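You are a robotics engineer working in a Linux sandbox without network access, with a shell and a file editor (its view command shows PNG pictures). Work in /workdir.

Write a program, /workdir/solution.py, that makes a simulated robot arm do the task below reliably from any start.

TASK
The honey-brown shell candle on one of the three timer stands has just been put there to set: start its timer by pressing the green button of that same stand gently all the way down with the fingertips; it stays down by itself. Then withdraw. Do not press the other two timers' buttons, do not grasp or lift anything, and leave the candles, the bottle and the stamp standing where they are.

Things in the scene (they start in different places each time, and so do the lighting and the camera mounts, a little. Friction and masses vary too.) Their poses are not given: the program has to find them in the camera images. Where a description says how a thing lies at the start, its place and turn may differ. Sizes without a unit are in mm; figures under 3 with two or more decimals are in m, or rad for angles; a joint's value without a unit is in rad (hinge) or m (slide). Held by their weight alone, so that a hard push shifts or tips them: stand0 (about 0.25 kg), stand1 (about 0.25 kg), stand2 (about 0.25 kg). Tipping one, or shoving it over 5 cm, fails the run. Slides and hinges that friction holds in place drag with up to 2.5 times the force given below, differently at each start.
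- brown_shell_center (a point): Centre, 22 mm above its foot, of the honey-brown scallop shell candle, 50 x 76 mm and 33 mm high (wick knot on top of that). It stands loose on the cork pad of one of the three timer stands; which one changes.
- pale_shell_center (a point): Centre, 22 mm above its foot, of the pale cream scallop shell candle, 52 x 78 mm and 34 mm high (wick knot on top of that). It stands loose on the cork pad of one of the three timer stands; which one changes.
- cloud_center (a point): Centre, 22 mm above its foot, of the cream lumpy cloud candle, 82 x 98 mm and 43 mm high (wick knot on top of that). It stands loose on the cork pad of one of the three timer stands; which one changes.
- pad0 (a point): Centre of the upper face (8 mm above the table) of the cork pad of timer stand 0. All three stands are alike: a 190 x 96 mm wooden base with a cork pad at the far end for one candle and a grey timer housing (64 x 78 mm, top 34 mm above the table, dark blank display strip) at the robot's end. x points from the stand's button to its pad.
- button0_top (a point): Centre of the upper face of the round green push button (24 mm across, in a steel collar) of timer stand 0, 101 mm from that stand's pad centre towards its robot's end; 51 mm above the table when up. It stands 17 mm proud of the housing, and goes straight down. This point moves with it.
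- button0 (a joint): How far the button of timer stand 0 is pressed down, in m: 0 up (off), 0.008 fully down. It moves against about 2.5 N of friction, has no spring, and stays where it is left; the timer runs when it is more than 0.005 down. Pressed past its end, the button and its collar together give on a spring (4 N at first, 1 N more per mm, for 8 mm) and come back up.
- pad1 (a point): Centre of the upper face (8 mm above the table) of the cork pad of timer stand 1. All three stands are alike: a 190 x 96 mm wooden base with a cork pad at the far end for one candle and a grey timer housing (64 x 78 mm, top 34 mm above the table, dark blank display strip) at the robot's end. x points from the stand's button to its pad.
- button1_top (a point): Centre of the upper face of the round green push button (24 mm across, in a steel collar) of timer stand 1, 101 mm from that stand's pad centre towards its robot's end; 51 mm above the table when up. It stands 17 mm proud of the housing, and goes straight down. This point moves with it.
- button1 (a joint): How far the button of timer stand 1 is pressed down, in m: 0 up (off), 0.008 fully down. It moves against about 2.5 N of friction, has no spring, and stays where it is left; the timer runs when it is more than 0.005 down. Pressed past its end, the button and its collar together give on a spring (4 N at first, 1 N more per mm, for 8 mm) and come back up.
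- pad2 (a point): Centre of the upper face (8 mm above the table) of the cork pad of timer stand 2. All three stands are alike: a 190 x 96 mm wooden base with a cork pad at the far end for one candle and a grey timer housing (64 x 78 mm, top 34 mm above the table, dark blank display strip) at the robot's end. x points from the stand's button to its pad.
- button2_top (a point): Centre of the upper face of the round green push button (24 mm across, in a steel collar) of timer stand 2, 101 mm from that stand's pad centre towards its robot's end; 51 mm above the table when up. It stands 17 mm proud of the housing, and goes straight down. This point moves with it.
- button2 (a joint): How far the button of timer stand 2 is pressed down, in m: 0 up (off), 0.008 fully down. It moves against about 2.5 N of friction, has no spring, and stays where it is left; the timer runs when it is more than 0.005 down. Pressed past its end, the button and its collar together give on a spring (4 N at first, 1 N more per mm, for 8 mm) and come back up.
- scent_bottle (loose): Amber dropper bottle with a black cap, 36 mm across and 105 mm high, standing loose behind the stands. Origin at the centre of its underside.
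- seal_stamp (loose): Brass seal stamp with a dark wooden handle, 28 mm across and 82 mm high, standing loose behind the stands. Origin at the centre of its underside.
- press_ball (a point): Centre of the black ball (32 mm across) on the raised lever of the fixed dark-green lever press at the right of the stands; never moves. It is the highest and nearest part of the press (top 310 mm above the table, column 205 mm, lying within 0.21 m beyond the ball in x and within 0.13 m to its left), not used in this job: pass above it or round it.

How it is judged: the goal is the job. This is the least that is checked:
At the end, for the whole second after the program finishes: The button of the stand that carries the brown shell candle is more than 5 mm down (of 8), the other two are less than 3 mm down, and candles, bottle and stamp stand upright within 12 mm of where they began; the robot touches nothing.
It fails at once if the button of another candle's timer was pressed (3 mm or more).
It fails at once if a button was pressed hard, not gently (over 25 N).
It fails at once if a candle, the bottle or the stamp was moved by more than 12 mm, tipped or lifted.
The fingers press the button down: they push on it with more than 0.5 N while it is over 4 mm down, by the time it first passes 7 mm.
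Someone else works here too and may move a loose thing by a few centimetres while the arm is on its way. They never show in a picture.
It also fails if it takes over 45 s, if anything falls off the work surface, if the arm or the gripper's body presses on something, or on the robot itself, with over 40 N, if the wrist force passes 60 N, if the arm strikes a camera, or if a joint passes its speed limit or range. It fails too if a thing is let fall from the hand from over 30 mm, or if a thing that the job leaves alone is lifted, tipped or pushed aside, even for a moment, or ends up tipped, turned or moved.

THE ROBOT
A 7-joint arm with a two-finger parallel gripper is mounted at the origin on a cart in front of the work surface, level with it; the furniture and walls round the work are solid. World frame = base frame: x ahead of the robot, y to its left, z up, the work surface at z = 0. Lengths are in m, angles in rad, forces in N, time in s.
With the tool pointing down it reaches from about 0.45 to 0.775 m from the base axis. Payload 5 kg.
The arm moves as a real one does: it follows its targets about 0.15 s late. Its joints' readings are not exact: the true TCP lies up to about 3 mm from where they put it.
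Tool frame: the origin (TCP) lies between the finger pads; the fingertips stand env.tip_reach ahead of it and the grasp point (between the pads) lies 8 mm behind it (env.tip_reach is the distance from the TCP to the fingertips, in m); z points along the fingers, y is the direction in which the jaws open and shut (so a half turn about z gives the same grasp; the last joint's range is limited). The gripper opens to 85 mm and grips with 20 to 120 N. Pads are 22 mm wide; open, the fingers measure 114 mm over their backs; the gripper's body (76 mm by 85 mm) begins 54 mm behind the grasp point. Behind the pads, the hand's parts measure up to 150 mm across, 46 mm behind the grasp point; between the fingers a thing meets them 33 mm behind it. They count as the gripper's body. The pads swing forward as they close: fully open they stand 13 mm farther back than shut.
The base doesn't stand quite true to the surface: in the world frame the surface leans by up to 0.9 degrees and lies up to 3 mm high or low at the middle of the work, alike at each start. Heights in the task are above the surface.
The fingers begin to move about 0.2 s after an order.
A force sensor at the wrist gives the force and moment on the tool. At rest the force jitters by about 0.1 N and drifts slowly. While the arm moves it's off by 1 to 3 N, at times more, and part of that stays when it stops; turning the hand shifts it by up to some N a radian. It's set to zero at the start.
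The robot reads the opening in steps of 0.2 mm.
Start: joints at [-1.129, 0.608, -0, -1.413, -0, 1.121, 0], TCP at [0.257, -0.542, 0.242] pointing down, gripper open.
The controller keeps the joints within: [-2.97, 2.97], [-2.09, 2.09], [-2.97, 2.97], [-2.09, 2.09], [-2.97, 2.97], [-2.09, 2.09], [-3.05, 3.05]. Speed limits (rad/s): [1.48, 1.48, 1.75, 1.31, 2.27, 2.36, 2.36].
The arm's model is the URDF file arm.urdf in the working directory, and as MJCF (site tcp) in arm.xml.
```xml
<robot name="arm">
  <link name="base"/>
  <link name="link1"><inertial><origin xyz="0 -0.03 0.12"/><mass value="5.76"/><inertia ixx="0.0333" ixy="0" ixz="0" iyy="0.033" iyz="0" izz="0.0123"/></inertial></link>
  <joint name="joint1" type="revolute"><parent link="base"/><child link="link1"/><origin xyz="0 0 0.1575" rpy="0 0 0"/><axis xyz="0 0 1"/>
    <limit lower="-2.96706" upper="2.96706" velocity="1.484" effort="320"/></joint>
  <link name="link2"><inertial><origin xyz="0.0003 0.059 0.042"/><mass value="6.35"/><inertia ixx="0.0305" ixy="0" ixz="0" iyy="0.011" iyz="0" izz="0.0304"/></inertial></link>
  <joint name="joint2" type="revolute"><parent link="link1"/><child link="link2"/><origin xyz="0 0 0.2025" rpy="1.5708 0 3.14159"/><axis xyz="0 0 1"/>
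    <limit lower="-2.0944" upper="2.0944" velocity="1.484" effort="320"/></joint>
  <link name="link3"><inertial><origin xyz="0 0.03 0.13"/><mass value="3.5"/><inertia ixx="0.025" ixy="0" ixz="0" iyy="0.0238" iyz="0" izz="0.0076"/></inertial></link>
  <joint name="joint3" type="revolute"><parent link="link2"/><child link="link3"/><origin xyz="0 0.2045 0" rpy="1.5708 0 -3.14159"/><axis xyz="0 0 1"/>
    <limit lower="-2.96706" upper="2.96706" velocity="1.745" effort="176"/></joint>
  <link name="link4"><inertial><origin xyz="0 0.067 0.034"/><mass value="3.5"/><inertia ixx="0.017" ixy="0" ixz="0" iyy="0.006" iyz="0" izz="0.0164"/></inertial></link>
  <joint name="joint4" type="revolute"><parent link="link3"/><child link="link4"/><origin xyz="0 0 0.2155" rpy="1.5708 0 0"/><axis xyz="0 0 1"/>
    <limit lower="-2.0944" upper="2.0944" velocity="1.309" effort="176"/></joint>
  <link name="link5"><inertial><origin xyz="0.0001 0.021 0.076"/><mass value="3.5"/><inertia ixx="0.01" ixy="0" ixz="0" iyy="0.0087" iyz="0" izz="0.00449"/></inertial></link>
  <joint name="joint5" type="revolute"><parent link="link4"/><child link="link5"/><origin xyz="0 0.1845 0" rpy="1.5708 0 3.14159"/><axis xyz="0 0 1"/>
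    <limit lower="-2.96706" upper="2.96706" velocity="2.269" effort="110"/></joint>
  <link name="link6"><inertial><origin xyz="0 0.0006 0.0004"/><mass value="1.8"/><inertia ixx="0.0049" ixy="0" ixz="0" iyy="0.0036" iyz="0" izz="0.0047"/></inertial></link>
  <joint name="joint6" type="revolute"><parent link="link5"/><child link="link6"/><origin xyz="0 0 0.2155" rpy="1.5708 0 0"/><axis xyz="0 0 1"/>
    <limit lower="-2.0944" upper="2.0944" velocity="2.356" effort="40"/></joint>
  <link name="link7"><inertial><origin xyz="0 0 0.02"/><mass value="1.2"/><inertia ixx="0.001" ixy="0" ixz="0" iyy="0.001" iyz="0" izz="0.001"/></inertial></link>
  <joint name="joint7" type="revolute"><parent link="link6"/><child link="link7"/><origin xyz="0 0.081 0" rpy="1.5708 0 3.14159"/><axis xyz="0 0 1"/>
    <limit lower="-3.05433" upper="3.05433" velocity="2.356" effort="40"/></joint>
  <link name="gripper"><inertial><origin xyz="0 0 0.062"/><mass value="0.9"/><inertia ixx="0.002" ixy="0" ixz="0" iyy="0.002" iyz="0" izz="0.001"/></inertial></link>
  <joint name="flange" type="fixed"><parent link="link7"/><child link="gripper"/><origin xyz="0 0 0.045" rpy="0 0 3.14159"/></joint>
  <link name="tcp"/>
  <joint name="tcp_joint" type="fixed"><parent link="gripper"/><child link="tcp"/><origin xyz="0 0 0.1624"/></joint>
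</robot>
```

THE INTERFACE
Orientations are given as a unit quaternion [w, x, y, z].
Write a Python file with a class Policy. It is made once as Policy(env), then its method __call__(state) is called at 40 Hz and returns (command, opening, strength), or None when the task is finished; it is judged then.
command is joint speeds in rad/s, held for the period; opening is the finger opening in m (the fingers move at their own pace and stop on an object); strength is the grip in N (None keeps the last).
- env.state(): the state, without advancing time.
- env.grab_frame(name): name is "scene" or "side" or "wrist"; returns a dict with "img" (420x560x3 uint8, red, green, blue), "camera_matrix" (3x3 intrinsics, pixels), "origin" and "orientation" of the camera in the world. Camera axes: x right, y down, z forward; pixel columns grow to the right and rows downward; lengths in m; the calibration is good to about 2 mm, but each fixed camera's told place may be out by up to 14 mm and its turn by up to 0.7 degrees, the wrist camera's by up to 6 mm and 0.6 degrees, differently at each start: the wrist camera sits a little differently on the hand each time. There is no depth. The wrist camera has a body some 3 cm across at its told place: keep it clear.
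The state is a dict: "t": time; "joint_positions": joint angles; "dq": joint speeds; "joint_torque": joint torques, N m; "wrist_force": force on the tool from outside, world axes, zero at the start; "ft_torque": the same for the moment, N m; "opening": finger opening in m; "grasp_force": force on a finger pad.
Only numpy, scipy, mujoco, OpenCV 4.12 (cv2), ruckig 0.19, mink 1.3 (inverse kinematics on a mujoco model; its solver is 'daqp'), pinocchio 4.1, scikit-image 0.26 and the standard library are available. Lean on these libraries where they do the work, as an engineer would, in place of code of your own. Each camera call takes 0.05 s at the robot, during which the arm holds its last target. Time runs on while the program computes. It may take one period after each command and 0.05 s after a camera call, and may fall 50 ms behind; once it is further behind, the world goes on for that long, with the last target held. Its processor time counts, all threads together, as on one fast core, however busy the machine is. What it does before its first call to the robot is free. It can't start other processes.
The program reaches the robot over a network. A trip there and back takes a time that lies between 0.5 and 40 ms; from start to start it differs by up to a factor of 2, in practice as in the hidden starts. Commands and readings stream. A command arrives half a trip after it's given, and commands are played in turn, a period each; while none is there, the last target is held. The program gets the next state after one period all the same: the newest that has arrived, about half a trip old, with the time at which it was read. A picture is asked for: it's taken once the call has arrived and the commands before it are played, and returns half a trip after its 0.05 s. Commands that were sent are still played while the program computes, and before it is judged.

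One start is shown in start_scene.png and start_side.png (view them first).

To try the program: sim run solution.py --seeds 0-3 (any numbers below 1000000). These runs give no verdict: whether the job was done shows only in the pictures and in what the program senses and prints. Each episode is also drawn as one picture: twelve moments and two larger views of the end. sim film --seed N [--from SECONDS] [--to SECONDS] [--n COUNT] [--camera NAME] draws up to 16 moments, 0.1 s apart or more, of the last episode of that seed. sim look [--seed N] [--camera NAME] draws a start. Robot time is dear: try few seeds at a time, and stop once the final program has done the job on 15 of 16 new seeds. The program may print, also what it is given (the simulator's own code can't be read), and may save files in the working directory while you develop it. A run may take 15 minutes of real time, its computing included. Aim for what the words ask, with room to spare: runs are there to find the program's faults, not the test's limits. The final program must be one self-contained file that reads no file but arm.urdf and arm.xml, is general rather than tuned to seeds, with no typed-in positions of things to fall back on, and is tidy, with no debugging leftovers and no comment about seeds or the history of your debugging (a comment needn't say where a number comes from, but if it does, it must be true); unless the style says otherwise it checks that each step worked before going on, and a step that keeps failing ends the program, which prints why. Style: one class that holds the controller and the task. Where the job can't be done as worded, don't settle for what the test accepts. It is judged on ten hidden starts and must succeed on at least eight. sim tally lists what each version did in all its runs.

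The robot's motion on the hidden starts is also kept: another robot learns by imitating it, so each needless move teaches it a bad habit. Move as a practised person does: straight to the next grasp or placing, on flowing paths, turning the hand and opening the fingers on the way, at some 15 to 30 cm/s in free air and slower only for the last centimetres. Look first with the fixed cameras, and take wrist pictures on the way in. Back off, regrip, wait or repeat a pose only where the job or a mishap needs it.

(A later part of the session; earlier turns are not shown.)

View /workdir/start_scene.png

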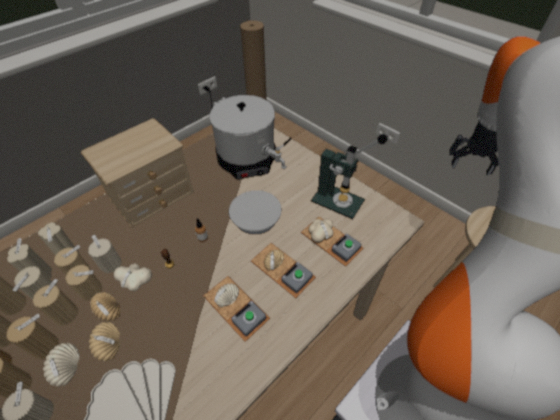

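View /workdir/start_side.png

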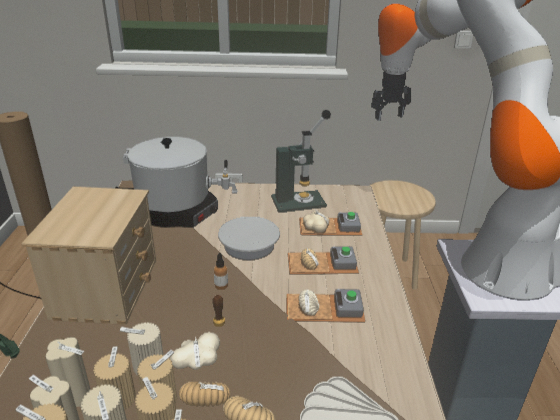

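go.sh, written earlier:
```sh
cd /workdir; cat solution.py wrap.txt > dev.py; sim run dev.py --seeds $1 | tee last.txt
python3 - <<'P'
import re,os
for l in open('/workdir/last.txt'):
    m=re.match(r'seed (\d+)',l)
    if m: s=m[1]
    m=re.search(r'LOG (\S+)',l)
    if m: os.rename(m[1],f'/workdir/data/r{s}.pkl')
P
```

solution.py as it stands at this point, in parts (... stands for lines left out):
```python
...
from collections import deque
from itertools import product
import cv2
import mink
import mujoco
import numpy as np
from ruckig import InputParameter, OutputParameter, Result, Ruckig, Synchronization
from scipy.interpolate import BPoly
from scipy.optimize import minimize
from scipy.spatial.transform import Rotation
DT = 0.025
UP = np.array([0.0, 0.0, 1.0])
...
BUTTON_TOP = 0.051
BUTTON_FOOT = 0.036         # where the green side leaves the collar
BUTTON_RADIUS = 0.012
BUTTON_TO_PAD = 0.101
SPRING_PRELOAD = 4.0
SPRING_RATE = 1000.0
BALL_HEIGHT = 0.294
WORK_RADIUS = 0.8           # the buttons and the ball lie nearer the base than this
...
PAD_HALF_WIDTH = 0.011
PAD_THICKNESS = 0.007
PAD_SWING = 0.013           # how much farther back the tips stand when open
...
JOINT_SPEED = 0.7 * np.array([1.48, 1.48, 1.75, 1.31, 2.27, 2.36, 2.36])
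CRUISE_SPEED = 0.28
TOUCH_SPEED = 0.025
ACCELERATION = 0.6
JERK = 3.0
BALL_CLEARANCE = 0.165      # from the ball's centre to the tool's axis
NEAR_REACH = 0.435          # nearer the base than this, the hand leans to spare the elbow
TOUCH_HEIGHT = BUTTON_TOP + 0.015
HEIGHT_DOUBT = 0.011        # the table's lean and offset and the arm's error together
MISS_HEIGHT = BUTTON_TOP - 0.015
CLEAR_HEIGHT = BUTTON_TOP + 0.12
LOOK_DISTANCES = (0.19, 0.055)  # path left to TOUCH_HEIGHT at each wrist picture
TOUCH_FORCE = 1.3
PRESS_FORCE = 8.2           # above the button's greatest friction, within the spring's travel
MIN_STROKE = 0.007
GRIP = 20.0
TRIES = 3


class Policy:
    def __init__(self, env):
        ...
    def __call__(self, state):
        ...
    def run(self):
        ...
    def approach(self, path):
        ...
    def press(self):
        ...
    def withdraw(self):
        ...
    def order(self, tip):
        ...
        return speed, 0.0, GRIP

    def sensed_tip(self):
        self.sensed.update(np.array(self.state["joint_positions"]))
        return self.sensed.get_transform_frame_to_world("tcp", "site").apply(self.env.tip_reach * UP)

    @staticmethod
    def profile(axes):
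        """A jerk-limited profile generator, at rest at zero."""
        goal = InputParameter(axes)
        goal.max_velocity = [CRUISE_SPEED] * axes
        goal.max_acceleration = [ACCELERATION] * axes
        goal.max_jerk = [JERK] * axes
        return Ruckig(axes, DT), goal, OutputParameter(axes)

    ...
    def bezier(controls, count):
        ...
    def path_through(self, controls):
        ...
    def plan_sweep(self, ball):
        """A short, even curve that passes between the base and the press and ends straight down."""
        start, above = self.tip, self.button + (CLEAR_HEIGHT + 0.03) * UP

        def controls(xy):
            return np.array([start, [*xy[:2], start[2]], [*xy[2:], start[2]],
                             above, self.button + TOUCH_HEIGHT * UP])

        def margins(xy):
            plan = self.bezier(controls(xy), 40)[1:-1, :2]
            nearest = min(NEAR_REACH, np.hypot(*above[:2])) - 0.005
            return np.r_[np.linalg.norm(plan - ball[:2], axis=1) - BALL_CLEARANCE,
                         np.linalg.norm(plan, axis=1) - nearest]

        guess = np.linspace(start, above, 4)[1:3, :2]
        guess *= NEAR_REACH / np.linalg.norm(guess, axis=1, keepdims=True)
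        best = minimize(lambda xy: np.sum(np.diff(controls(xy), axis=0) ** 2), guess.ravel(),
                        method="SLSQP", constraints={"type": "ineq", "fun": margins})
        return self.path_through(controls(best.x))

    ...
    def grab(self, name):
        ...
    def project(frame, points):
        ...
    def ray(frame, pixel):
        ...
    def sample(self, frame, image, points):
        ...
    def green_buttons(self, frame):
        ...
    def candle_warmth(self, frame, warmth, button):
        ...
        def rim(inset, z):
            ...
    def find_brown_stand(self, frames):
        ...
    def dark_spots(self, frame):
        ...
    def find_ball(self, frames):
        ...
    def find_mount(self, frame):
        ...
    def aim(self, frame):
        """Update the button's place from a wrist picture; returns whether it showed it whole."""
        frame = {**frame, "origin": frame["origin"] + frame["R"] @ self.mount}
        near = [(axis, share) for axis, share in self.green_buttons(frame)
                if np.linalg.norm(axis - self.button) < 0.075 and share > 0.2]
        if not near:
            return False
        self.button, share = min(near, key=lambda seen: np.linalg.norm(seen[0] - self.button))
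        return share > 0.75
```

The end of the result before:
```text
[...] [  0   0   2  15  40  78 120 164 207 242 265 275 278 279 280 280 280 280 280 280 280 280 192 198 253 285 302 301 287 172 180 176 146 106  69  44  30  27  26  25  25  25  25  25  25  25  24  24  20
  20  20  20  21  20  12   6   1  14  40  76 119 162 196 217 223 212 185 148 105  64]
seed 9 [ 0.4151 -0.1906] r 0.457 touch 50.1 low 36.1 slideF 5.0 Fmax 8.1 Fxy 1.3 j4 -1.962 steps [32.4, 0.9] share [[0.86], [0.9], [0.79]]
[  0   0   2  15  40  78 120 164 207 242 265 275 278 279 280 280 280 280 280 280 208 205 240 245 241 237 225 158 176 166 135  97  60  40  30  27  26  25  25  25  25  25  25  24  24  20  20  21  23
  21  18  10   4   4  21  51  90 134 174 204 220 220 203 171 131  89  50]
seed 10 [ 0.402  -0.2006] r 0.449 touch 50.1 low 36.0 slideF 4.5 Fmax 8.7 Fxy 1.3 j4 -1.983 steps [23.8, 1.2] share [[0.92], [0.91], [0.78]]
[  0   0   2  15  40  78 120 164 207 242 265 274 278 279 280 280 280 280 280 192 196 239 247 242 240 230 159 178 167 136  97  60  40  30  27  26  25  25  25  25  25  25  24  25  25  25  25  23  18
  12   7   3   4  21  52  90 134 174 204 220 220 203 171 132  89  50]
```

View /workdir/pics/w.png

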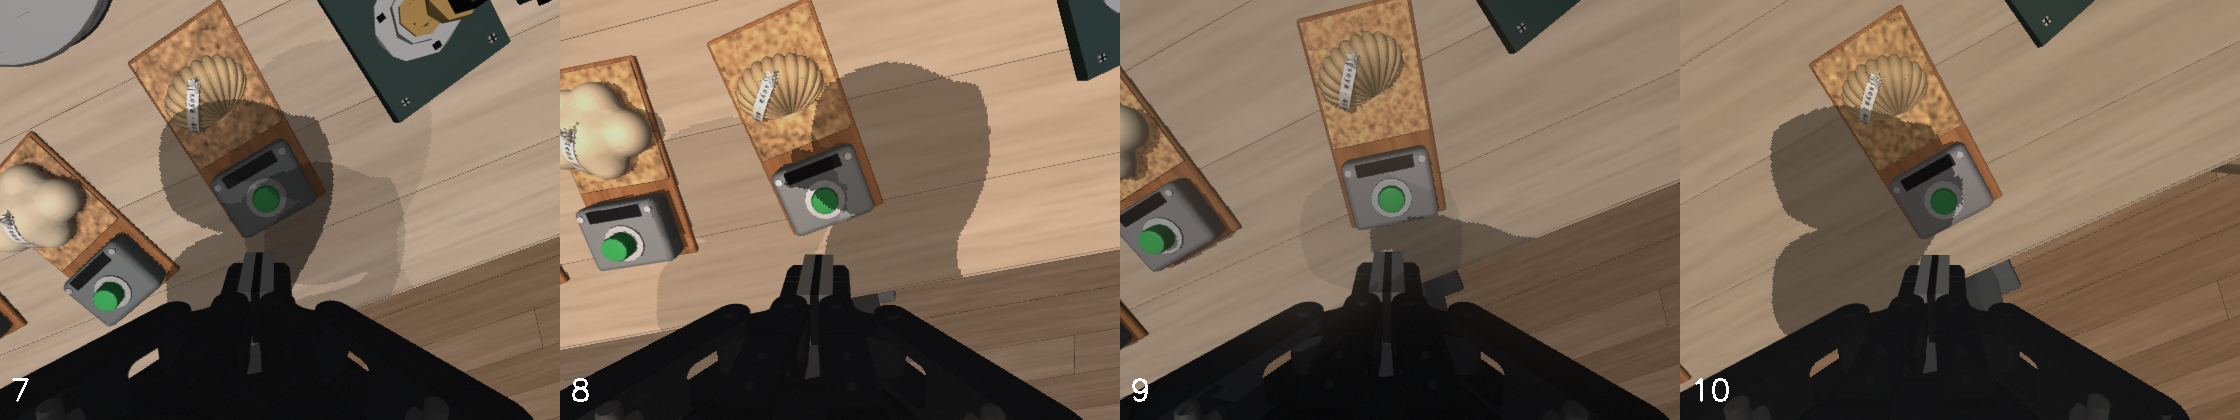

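```bash
cd /workdir; sim film --seed 7 --from 1.0 --to 4.3 --n 12 --camera side; sim film --seed 7 --from 2.6 --to 4.4 --n 8 --camera wrist
```

```text
picture: /workdir/pics/part_0_7.png
picture: /workdir/pics/part_1_7.png
```

View /workdir/pics/part_0_7.png

View /workdir/pics/part_1_7.png

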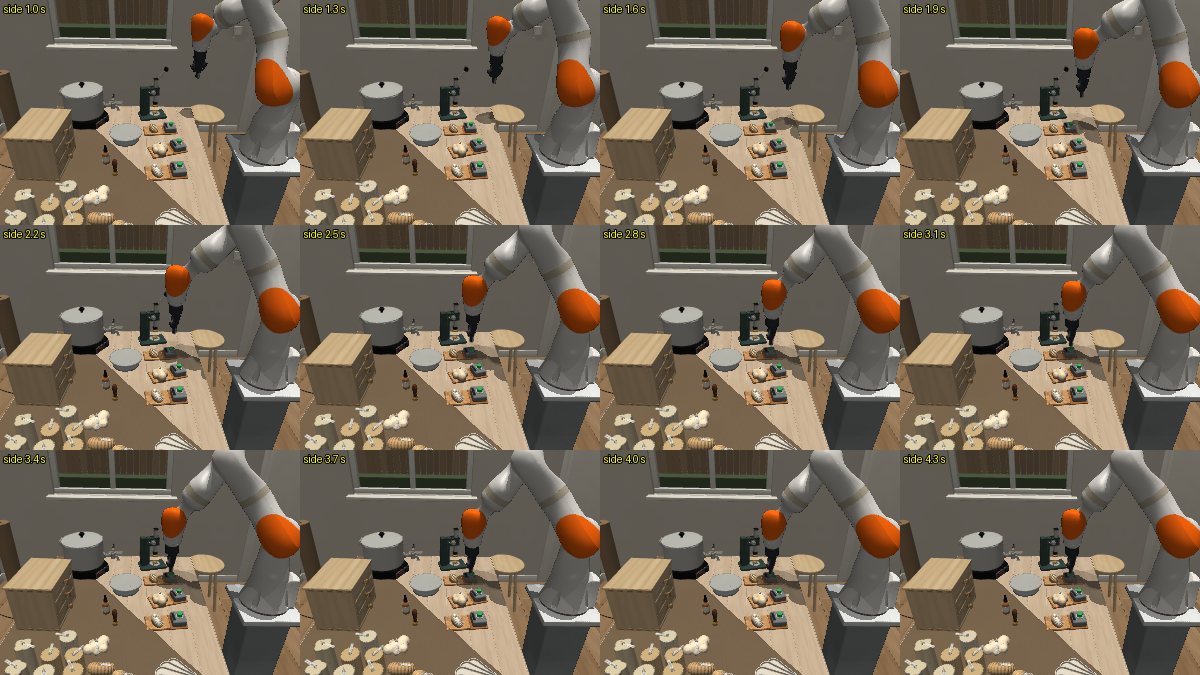

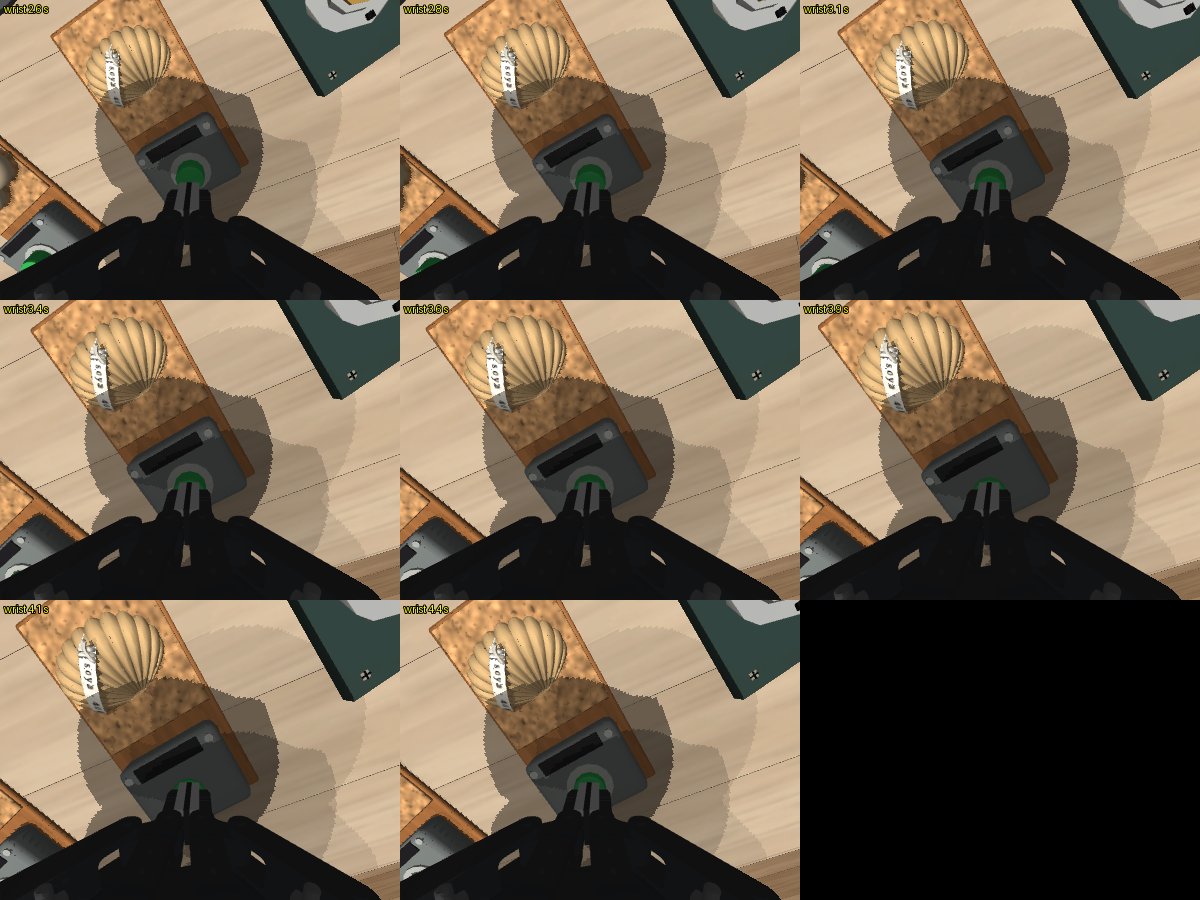

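```bash
cd /workdir; sed -i 's/PRESS_FORCE = 8.2 /PRESS_FORCE = 7.8 /; s/MISS_HEIGHT = BUTTON_TOP - 0.015/MISS_HEIGHT = BUTTON_TOP - 0.012/; s/share > 0.75/share > 0.7/' solution.py
cat solution.py > fault.py; cat >> fault.py <<'E'

_P = Policy
class Policy(_P):
    n = 0
    def aim(s, f):
        s.n += 1
        ok = super().aim(f)
        if s.n <= 2: s.button = s.button + [0, 0.028, 0]
        if s.n == 4: return False
        return ok
E
sim run fault.py --seeds 4
```

```text
seed 4: ran (11.57 s)
  peaks (forces smoothed over 0.04 s; joint_speed as a share of its limit): {'wrist_N': 8.31, 'joint_speed': 0.42}
  printed:
    Not pressed: the fingers met no button.
    Not pressed: the wrist camera did not see the whole button.
    Timer started: the button went down 8.8 mm.
seed 4 drawn, picture: /workdir/pics/film_19_4.png
1 run
```

View /workdir/pics/film_19_4.png

```bash
cd /workdir; sed -n 1,175p solution.py
```

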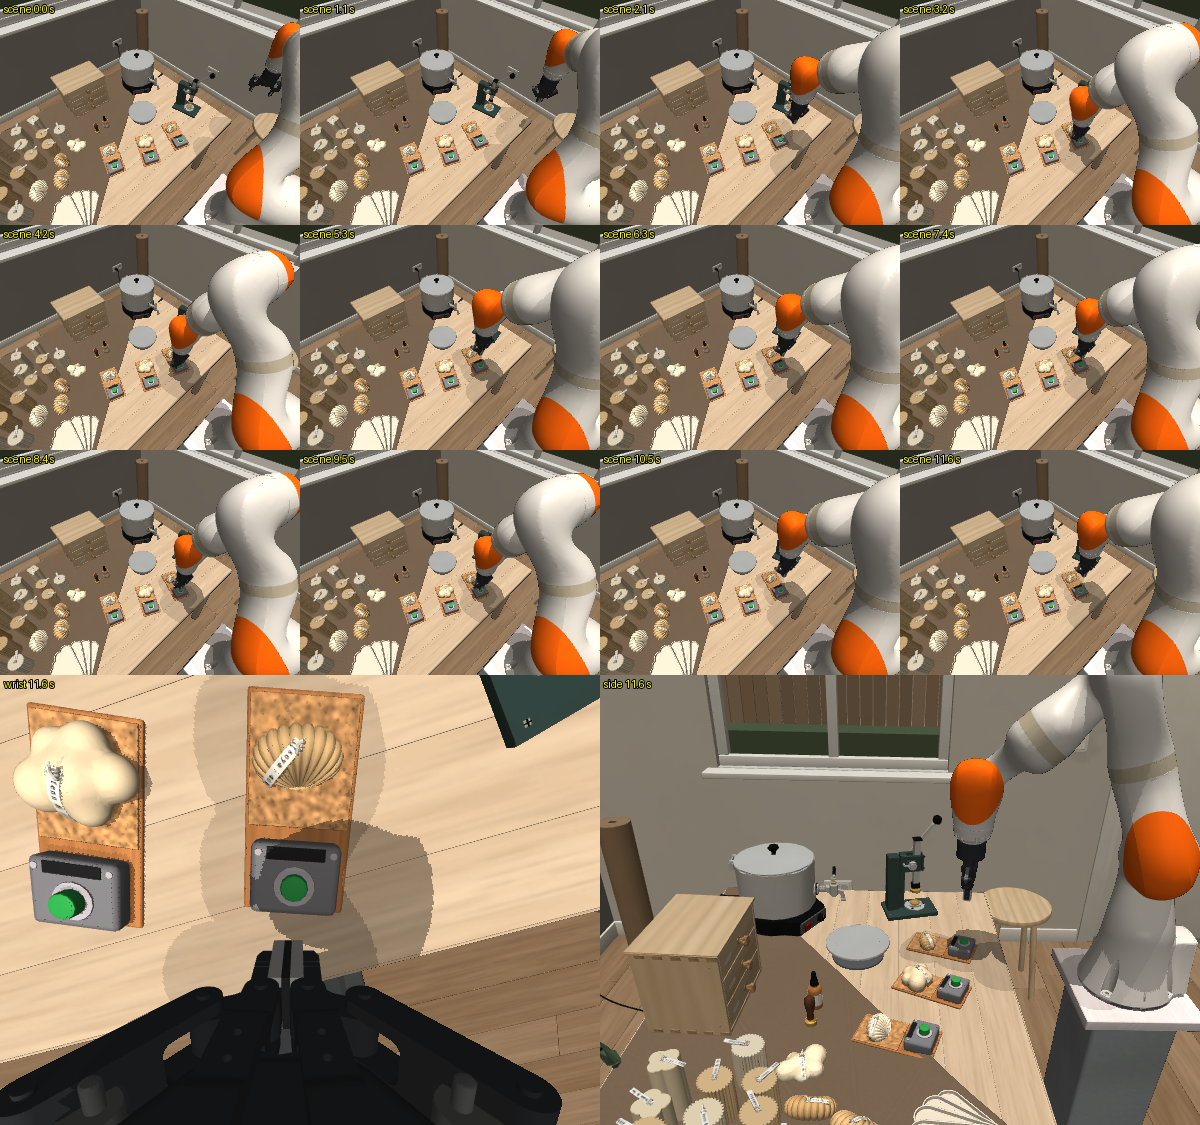

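```text
"""Start the timer of the stand that carries the honey-brown shell candle.

The fixed cameras find the three buttons, the brown candle and the ball of the lever press.
The hand shuts while it sweeps round the press and down to the button, aiming with two wrist
pictures on the way. It presses by feel, checks the stroke, and rises clear.
"""
from collections import deque
from itertools import product

import cv2
import mink
import mujoco
import numpy as np
from ruckig import InputParameter, OutputParameter, Result, Ruckig, Synchronization
from scipy.interpolate import BPoly
from scipy.optimize import minimize
from scipy.spatial.transform import Rotation

DT = 0.025
UP = np.array([0.0, 0.0, 1.0])

# The things, in m and N.
BUTTON_TOP = 0.051
BUTTON_FOOT = 0.036         # where the green side leaves the collar
BUTTON_RADIUS = 0.012
BUTTON_TO_PAD = 0.101
SPRING_PRELOAD = 4.0
SPRING_RATE = 1000.0
BALL_HEIGHT = 0.294
WORK_RADIUS = 0.8           # the buttons and the ball lie nearer the base than this

# The finger pads.
PAD_HALF_WIDTH = 0.011
PAD_THICKNESS = 0.007
PAD_SWING = 0.013           # how much farther back the tips stand when open

# The motion. Heights are those of the fingertips.
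JOINT_SPEED = 0.7 * np.array([1.48, 1.48, 1.75, 1.31, 2.27, 2.36, 2.36])
CRUISE_SPEED = 0.28
TOUCH_SPEED = 0.025
ACCELERATION = 0.6
JERK = 3.0
BALL_CLEARANCE = 0.165      # from the ball's centre to the tool's axis
NEAR_REACH = 0.435          # nearer the base than this, the hand leans to spare the elbow
TOUCH_HEIGHT = BUTTON_TOP + 0.015
HEIGHT_DOUBT = 0.011        # the table's lean and offset and the arm's error together
MISS_HEIGHT = BUTTON_TOP - 0.012
CLEAR_HEIGHT = BUTTON_TOP + 0.12
LOOK_DISTANCES = (0.19, 0.055)  # path left to TOUCH_HEIGHT at each wrist picture
TOUCH_FORCE = 1.3
PRESS_FORCE = 7.8           # above the button's greatest friction, within the spring's travel
MIN_STROKE = 0.007
GRIP = 20.0
TRIES = 3


class Policy:
    def __init__(self, env):
        self.env = env
        model = mujoco.MjModel.from_xml_path("arm.xml")
        self.sensed = mink.Configuration(model)
        self.ordered = mink.Configuration(model)
        self.tool_task = mink.FrameTask("tcp", "site", position_cost=1.0, orientation_cost=0.3)
        self.elbow_task = mink.PostureTask(model, cost=[0, 0, 0.05, 0, 0, 0, 0])
        self.elbow_task.set_target(np.zeros(7))
        speeds = {model.joint(i).name: JOINT_SPEED[i] for i in range(7)}
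        self.limits = [mink.ConfigurationLimit(model, min_distance_from_limits=0.02),
                       mink.VelocityLimit(model, speeds)]
        self.state = None
        self.tip = None         # where the fingertips have been ordered to
        self.button = None      # the button's axis at the table
        self.mount = None       # the wrist camera's true less its told place, in its own axes
        self.job = self.run()

    def __call__(self, state):
        self.state = state
        return next(self.job, None)

    # ---------------------------------------------------------------- the task

    def run(self):
        self.ordered.update(np.array(self.state["joint_positions"]))
        self.tip = self.sensed_tip()
        for _ in range(TRIES):
            frames = [self.grab("scene"), self.grab("side")]
            self.button, ball = self.find_brown_stand(frames), self.find_ball(frames)
            if self.button is not None and ball is not None:
                break
        else:
            print("Stopped: cannot make out the",
                  "brown candle's stand." if self.button is None else "lever press.")
            return

        self.mount = self.find_mount(self.grab("wrist"))
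        path = self.plan_sweep(ball)
        first_touch = -np.inf
        for _ in range(TRIES):
            fault = "the wrist camera did not see the whole button"
            if (yield from self.approach(path)):
                fault = "the fingers met no button"
                felt = yield from self.press()
                if felt is not None:
                    first_touch = max(first_touch, felt[0])
                    stroke = first_touch - felt[1]
                    fault = None if stroke > MIN_STROKE else f"the stroke was {stroke * 1e3:.1f} mm"
            yield from self.withdraw()
            if fault is None:
                print(f"Timer started: the button went down {stroke * 1e3:.1f} mm.")
                return
            print(f"Not pressed: {fault}.")
            path = self.path_through([self.tip, self.button + CLEAR_HEIGHT * UP,
                                      self.button + TOUCH_HEIGHT * UP])
        print(f"Stopped after {TRIES} tries: {fault}.")

    def approach(self, path):
        """Run along the path to just above the button, bending it to what the wrist camera sees.

        Returns whether the last picture showed the button.
        """
        length, point_at = path
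        planned = self.button.copy()
        looks = list(LOOK_DISTANCES)
        # The axes are the distance along the path and the sideways correction in x and y.
        otg, goal, now = self.profile(3)
        goal.synchronization = Synchronization.No
        goal.max_acceleration = [ACCELERATION, ACCELERATION / 2, ACCELERATION / 2]
        goal.target_position = [length, 0.0, 0.0]
        goal.target_velocity = [TOUCH_SPEED, 0.0, 0.0]
        moving = True
        while moving:
            moving = otg.update(goal, now) == Result.Working
            along, dx, dy = now.new_position
            now.pass_to_input(goal)
            yield self.order(point_at(along) + [dx, dy, 0.0])
            if looks and length - along < looks[0]:
                looks.pop(0)
                seen = self.aim(self.grab("wrist"))
                if not seen and not looks:
                    return False
                goal.target_position = [length, *(self.button - planned)[:2]]
        return True

    def press(self):
        """Feel down until the button bears PRESS_FORCE.

        Returns the heights of its top at the first touch and at the end of its stroke,
        or None if nothing was there.
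        """
        idle, touch = deque([self.state["wrist_force"][2]], maxlen=12), TOUCH_HEIGHT
        for _ in range(int(4.0 / DT)):
            height, reading = self.sensed_tip()[2], self.state["wrist_force"][2]
            force = reading - np.median(idle)
            if force < TOUCH_FORCE or height > BUTTON_TOP + HEIGHT_DOUBT:
                idle.append(reading)
                touch = height
                if height < MISS_HEIGHT:
                    return None
            if force > PRESS_FORCE:
                return touch, height + (force - SPRING_PRELOAD) / SPRING_RATE
            # The arm trails its orders, so these may lead it only by the spring travel still wanted.
            room = (PRESS_FORCE + 1.0 - force) / SPRING_RATE - (height - self.tip[2])
            yield self.order(self.tip - np.clip(room, 0.1 * TOUCH_SPEED * DT, TOUCH_SPEED * DT) * UP)
        return None

    def withdraw(self):
        start = self.tip.copy()
        otg, goal, now = self.profile(1)
        goal.target_position = [CLEAR_HEIGHT - start[2]]
        while otg.update(goal, now) == Result.Working:
            now.pass_to_input(goal)
            yield self.order(start + now.new_position[0] * UP)

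    # ---------------------------------------------------------------- the arm

    def order(self, tip):
```

```bash
cd /workdir; python3 - <<'E'
s=open('solution.py').read()
def rep(a,b):
    global s
    assert s.count(a)==1,a
    s=s.replace(a,b)
a=s.index("        # The axes are the distance"); b=s.index("    def press")
s=s[:a]+'''        progress, correction = self.profile(1), self.profile(2, ACCELERATION / 2)
        progress.goal.target_position = [length]
        progress.goal.target_velocity = [TOUCH_SPEED]
        while not (progress.done and correction.done):
            along, = self.advance(progress)
            yield self.order(point_at(along) + [*self.advance(correction), 0.0])
            if looks and length - along < looks[0]:
                looks.pop(0)
                seen = self.aim(self.grab("wrist"))
                if not seen and not looks:
                    return False
                correction.goal.target_position = (self.button - planned)[:2]
        return True

'''+s[b:]
a=s.index("        otg, goal, now = self.profile(1)"); b=s.index("    # ---------------------------------------------------------------- the arm")
s=s[:a]+'''        rise = self.profile(1)
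        rise.goal.target_position = [CLEAR_HEIGHT - start[2]]
        while not rise.done:
            yield self.order(start + self.advance(rise)[0] * UP)

'''+s[b:]
rep("def profile(axes):","def profile(axes, acceleration=ACCELERATION):")
rep("[ACCELERATION] * axes","[acceleration] * axes")
rep('''        return Ruckig(axes, DT), goal, OutputParameter(axes)
''','''        return SimpleNamespace(ruckig=Ruckig(axes, DT), goal=goal, now=OutputParameter(axes), done=False)

    @staticmethod
    def advance(profile):
        """The profile's position one period on."""
        profile.done = profile.ruckig.update(profile.goal, profile.now) != Result.Working
        profile.now.pass_to_input(profile.goal)
        return profile.now.new_position
''')
rep(", Synchronization","")
rep("from itertools import product\n","from itertools import product\nfrom types import SimpleNamespace\n")
rep('''        """A short, even curve that passes between the base and the press and ends straight down."""
        start, above = self.tip, self.button + (CLEAR_HEIGHT + 0.03) * UP
''','''        """A short, even curve between the base and the press that ends straight down, or None."""
        start, above = self.tip, self.button + (CLEAR_HEIGHT + 0.03) * UP
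        nearest = min(NEAR_REACH, np.hypot(*above[:2])) - 0.005
''')
rep('''            nearest = min(NEAR_REACH, np.hypot(*above[:2])) - 0.005
            return''','''            return''')
rep("        return self.path_through(controls(best.x))","        return self.path_through(controls(best.x)) if margins(best.x).min() > -0.02 else None")
rep("        first_touch = -np.inf\n","""        if path is None:
            print("Stopped: no clear way past the lever press.")
            return

        first_touch = -np.inf
""")
open('solution.py','w').write(s)
E
cat > off3.py <<'E'
import pickle,numpy as np
from solution import *
class Env: tip_reach=.011
d=pickle.load(open('data/s0.pkl','rb'));p=Policy(Env());p.state=d['state'];t0=p.sensed_tip();q0=np.array(p.state['joint_positions'])
rng=np.random.default_rng(0);worst=[];none=0
for k in range(300):
    b=np.array([rng.uniform(.34,.68),rng.uniform(-.22,.33),0])
    if np.hypot(*b[:2])<.41: continue
    ball=np.array([.49,-.41,.294])+[rng.uniform(-.02,.02),rng.uniform(-.025,.025),0]
    p.tip=t0;p.button=b;r=p.plan_sweep(ball)
    if r is None: none+=1;print('none',b,ball);continue
    L,f=r;p.ordered.update(q0);e=0;c=9;v=0
    for s in np.arange(0,L,.007):
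        P=f(s);v=max(v,np.abs(p.order(P)[0]/JOINT_SPEED*.7).max());e=max(e,np.linalg.norm(p.ordered.get_transform_frame_to_world('tcp','site').apply(.011*UP)-P));c=min(c,np.linalg.norm(P[:2]-ball[:2]))
    worst.append((e,c,v,L))
w=np.array(worst);print(len(w),none,w.max(0),w.min(0))
E
python3 off3.py && sim run solution.py --seeds 100-107
```

```text
267 0 [6.01004580e-05 1.93665653e-01 6.88958175e-01 1.01646518e+00] [3.98114777e-05 1.64174982e-01 4.30283504e-01 4.32919837e-01]
seed 100: ran (6.88 s)
  peaks (forces smoothed over 0.04 s; joint_speed as a share of its limit): {'wrist_N': 8.86, 'joint_speed': 0.41}
  printed:
    Timer started: the button went down 9.5 mm.
seed 101: ran (7.78 s)
  peaks (forces smoothed over 0.04 s; joint_speed as a share of its limit): {'wrist_N': 8.72, 'joint_speed': 0.43}
  printed:
    Timer started: the button went down 8.9 mm.
seed 102: ran (7.21 s)
  peaks (forces smoothed over 0.04 s; joint_speed as a share of its limit): {'wrist_N': 8.92, 'joint_speed': 0.42}
  printed:
    Timer started: the button went down 9.3 mm.
seed 103: ran (7.68 s)
  peaks (forces smoothed over 0.04 s; joint_speed as a share of its limit): {'wrist_N': 8.72, 'joint_speed': 0.43}
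  printed:
    Timer started: the button went down 8.7 mm.
seed 104: ran (8.28 s)
  peaks (forces smoothed over 0.04 s; joint_speed as a share of its limit): {'wrist_N': 8.41, 'joint_speed': 0.44}
  printed:
    Timer started: the button went down 9.0 mm.
seed 105: ran (6.73 s)
  peaks (forces smoothed over 0.04 s; joint_speed as a share of its limit): {'wrist_N': 8.73, 'joint_speed': 0.42}
  printed:
    Timer started: the button went down 9.6 mm.
seed 106: ran (6.58 s)
  peaks (forces smoothed over 0.04 s; joint_speed as a share of its limit): {'wrist_N': 8.79, 'joint_speed': 0.38}
  printed:
    Timer started: the button went down 9.4 mm.
seed 107: ran (7.26 s)
  peaks (forces smoothed over 0.04 s; joint_speed as a share of its limit): {'wrist_N': 8.9, 'joint_speed': 0.43}
  printed:
    Timer started: the button went down 9.0 mm.
seed 100 drawn, picture: /workdir/pics/film_27_100.png
seed 101 drawn, picture: /workdir/pics/film_27_101.png
seed 102 drawn, picture: /workdir/pics/film_27_102.png
seed 103 drawn, picture: /workdir/pics/film_27_103.png
seed 104 drawn, picture: /workdir/pics/film_27_104.png
seed 105 drawn, picture: /workdir/pics/film_27_105.png
seed 106 drawn, picture: /workdir/pics/film_27_106.png
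seed 107 drawn, picture: /workdir/pics/film_27_107.png
8 run
```

```bash
cd /workdir; cat > ends.py <<'E'
import cv2,glob,sys,numpy as np
T=[]
for s in range(int(sys.argv[1]),int(sys.argv[2])+1):
    im=cv2.imread(glob.glob(f'pics/film_*_{s}.png')[0])
    t=np.hstack([cv2.resize(im[675:1025,100:500],(400,350)),cv2.resize(im[880:1090,790:1050],(433,350),interpolation=cv2.INTER_CUBIC)]);cv2.putText(t,str(s),(5,340),0,1,(255,255,255),2);T.append(t)
cv2.imwrite('pics/ends.png',np.vstack([np.hstack(T[i:i+2]) for i in range(0,len(T),2)]))
E
python3 ends.py 100 107
```

View /workdir/pics/ends.png

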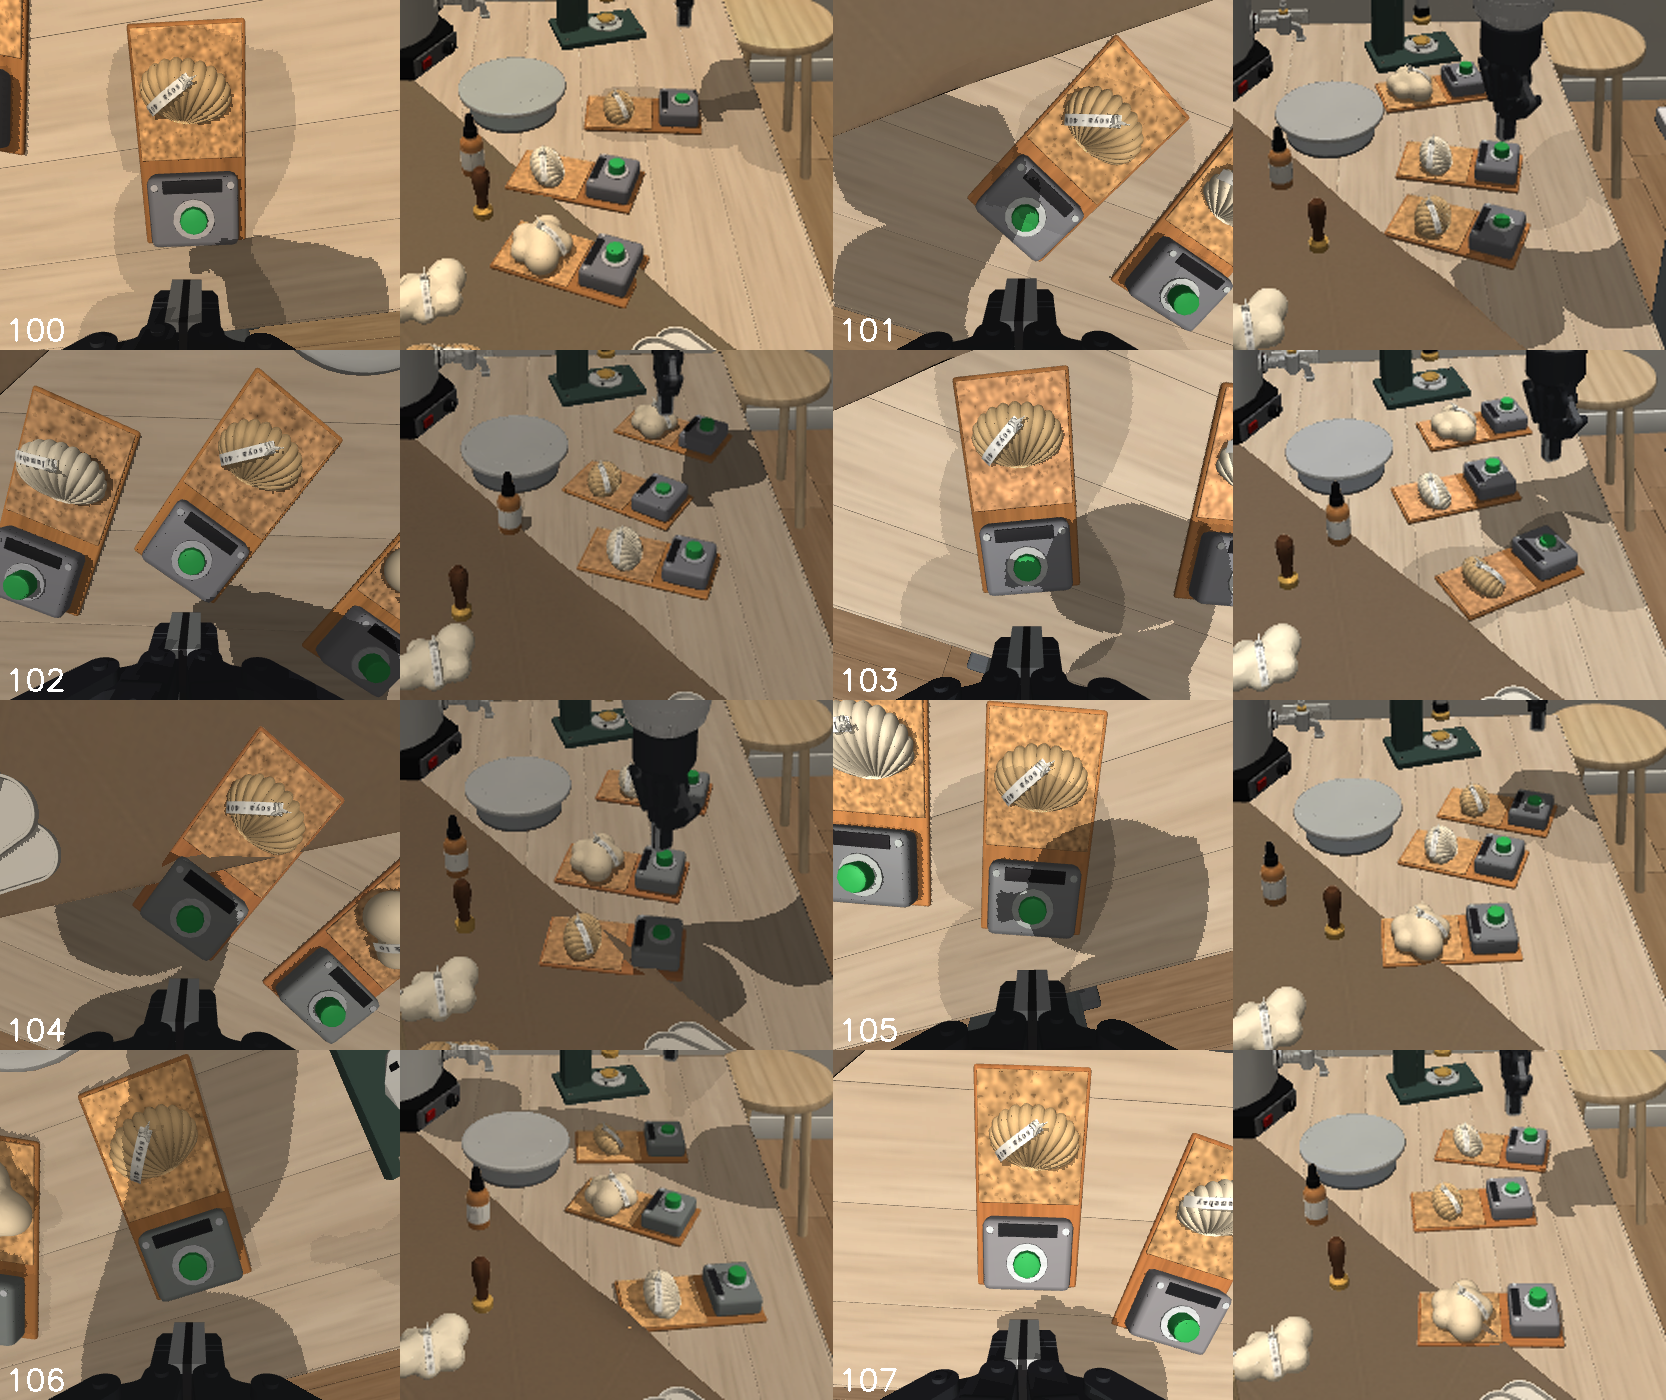

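```bash
cd /workdir; sim run solution.py --seeds 108-115 | grep -v drawn; python3 ends.py 108 115; sim tally
```

View /workdir/pics/ends.png

```text
seed 108: ran (8.33 s)
  peaks (forces smoothed over 0.04 s; joint_speed as a share of its limit): {'wrist_N': 8.95, 'joint_speed': 0.44}
  printed:
    Timer started: the button went down 8.8 mm.
seed 109: ran (8.23 s)
  peaks (forces smoothed over 0.04 s; joint_speed as a share of its limit): {'wrist_N': 9.11, 'joint_speed': 0.44}
  printed:
    Timer started: the button went down 9.2 mm.
seed 110: ran (8.33 s)
  peaks (forces smoothed over 0.04 s; joint_speed as a share of its limit): {'wrist_N': 8.93, 'joint_speed': 0.44}
  printed:
    Timer started: the button went down 9.4 mm.
seed 111: ran (6.66 s)
  peaks (forces smoothed over 0.04 s; joint_speed as a share of its limit): {'wrist_N': 8.92, 'joint_speed': 0.4}
  printed:
    Timer started: the button went down 9.7 mm.
seed 112: ran (7.06 s)
  peaks (forces smoothed over 0.04 s; joint_speed as a share of its limit): {'wrist_N': 8.59, 'joint_speed': 0.42}
  printed:
    Timer started: the button went down 8.8 mm.
seed 113: ran (6.46 s)
  peaks (forces smoothed over 0.04 s; joint_speed as a share of its limit): {'wrist_N': 8.79, 'joint_speed': 0.37}
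  printed:
    Timer started: the button went down 9.1 mm.
seed 114: ran (6.81 s)
  peaks (forces smoothed over 0.04 s; joint_speed as a share of its limit): {'wrist_N': 8.22, 'joint_speed': 0.4}
  printed:
    Timer started: the button went down 8.7 mm.
seed 115: ran (6.93 s)
  peaks (forces smoothed over 0.04 s; joint_speed as a share of its limit): {'wrist_N': 8.54, 'joint_speed': 0.39}
  printed:
    Timer started: the button went down 8.6 mm.
8 run
version 1, cap.py: 12 runs, on seeds 0-11; peak wrist force 0 N, highest fall 0 mm, largest shift of a thing to be left alone 0 mm
version 2, dev.py: 2 runs, on seeds 0-1; peak wrist force 9 N, highest fall 0 mm, largest shift of a thing to be left alone 0 mm
version 3, dev.py: 4 runs, on seeds 7-10; peak wrist force 9 N, highest fall 0 mm, largest shift of a thing to be left alone 0 mm
version 4, fault.py: 1 runs, on seeds 4; peak wrist force 8 N, highest fall 0 mm, largest shift of a thing to be left alone 0 mm
version 5, solution.py as it stands: 16 runs, on seeds 100-115; peak wrist force 9 N, highest fall 0 mm, largest shift of a thing to be left alone 0 mm
```

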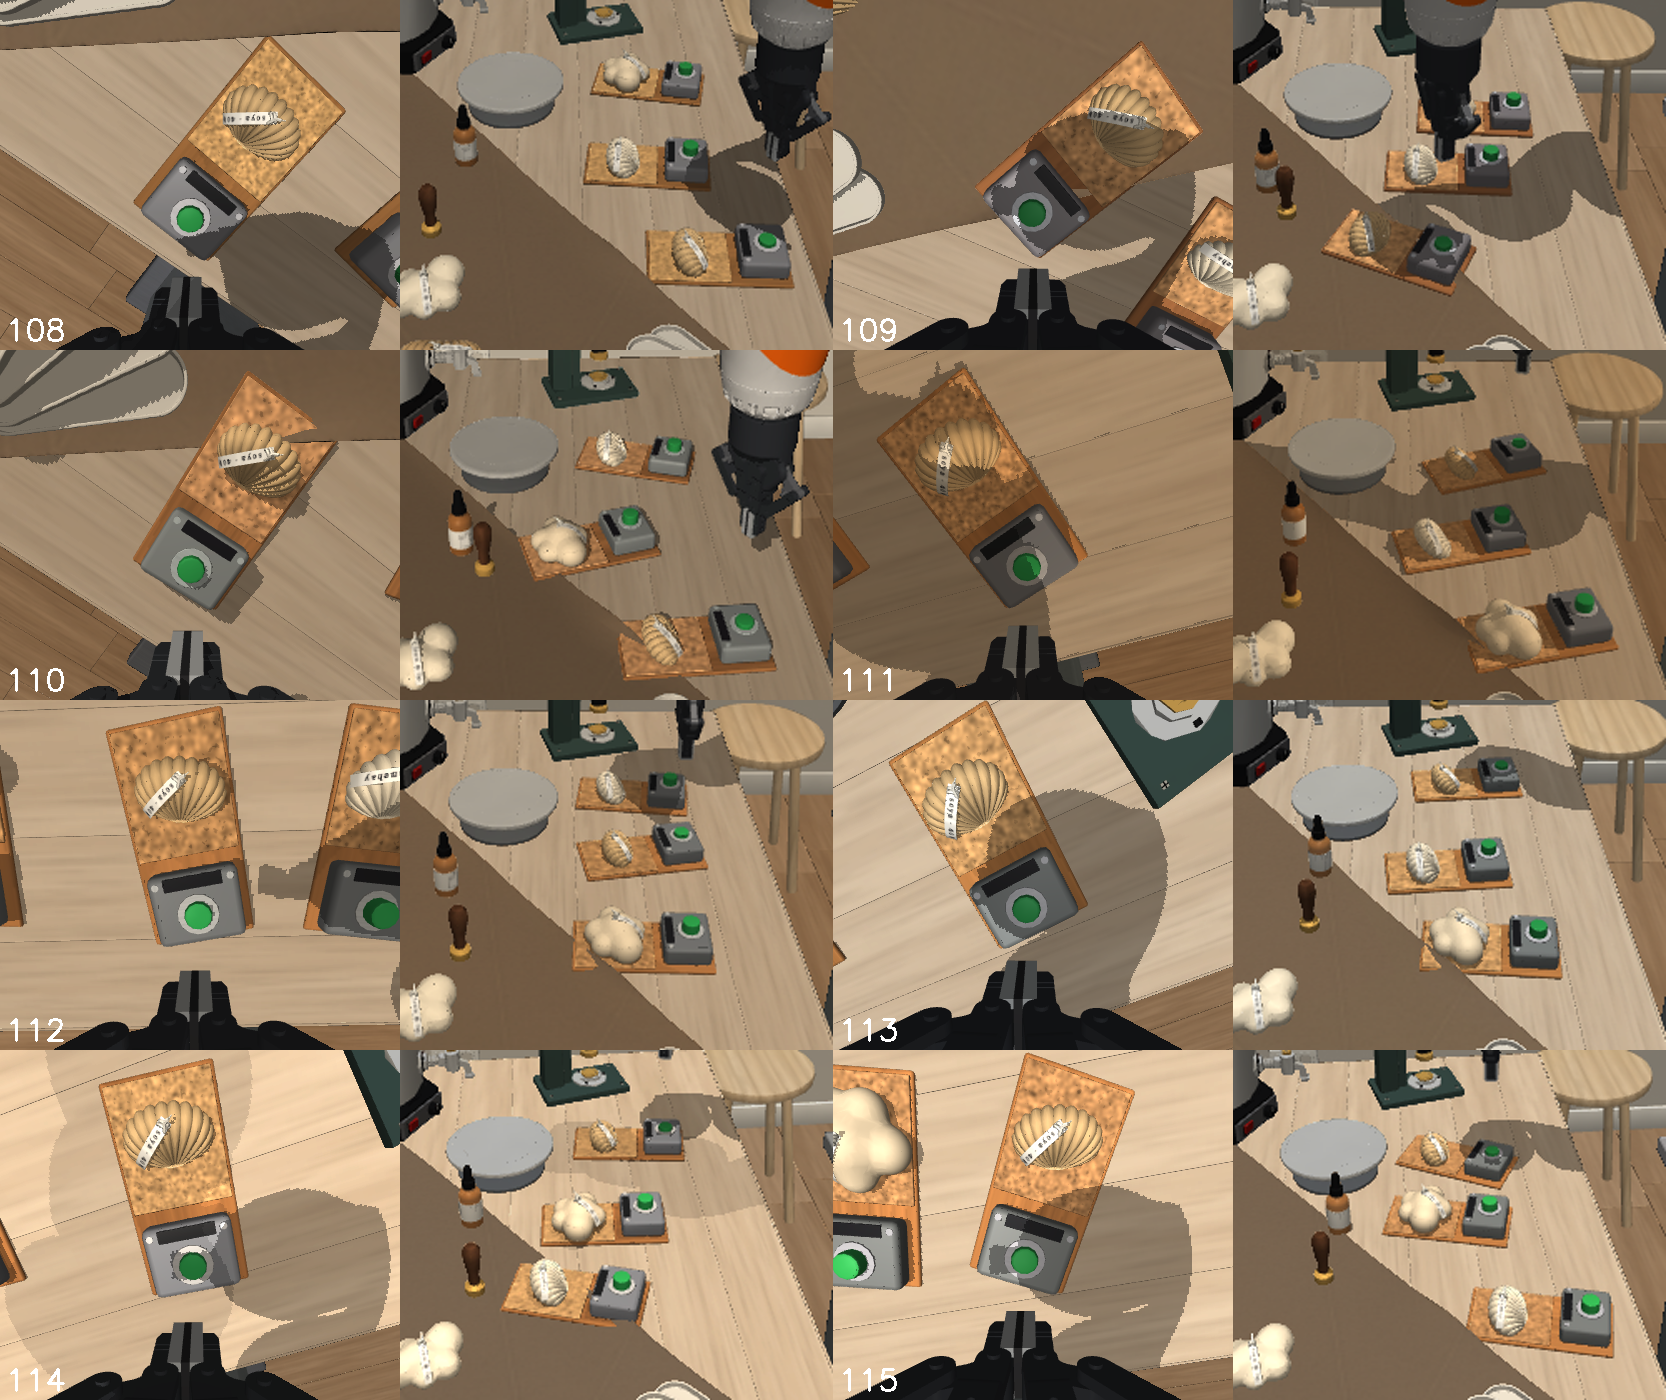

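```bash
cd /workdir; mkdir -p /tmp/scratch; mv cap.py dev.py fault.py ex*.py off*.py mont.py show.py ends.py go.sh wrap.txt last.txt data /tmp/scratch; rm -rf __pycache__; ls; grep -niE "seed|debug|pickle" solution.py; sim tally solution.py
```

```text
arm.urdf
arm.xml
pics
solution.py
start_scene.png
start_side.png
version 1, cap.py: 12 runs, on seeds 0-11; peak wrist force 0 N, highest fall 0 mm, largest shift of a thing to be left alone 0 mm
version 2, dev.py: 2 runs, on seeds 0-1; peak wrist force 9 N, highest fall 0 mm, largest shift of a thing to be left alone 0 mm
version 3, dev.py: 4 runs, on seeds 7-10; peak wrist force 9 N, highest fall 0 mm, largest shift of a thing to be left alone 0 mm
version 4, fault.py: 1 runs, on seeds 4; peak wrist force 8 N, highest fall 0 mm, largest shift of a thing to be left alone 0 mm
version 5, solution.py as it stands: 16 runs, on seeds 100-115; peak wrist force 9 N, highest fall 0 mm, largest shift of a thing to be left alone 0 mm
```

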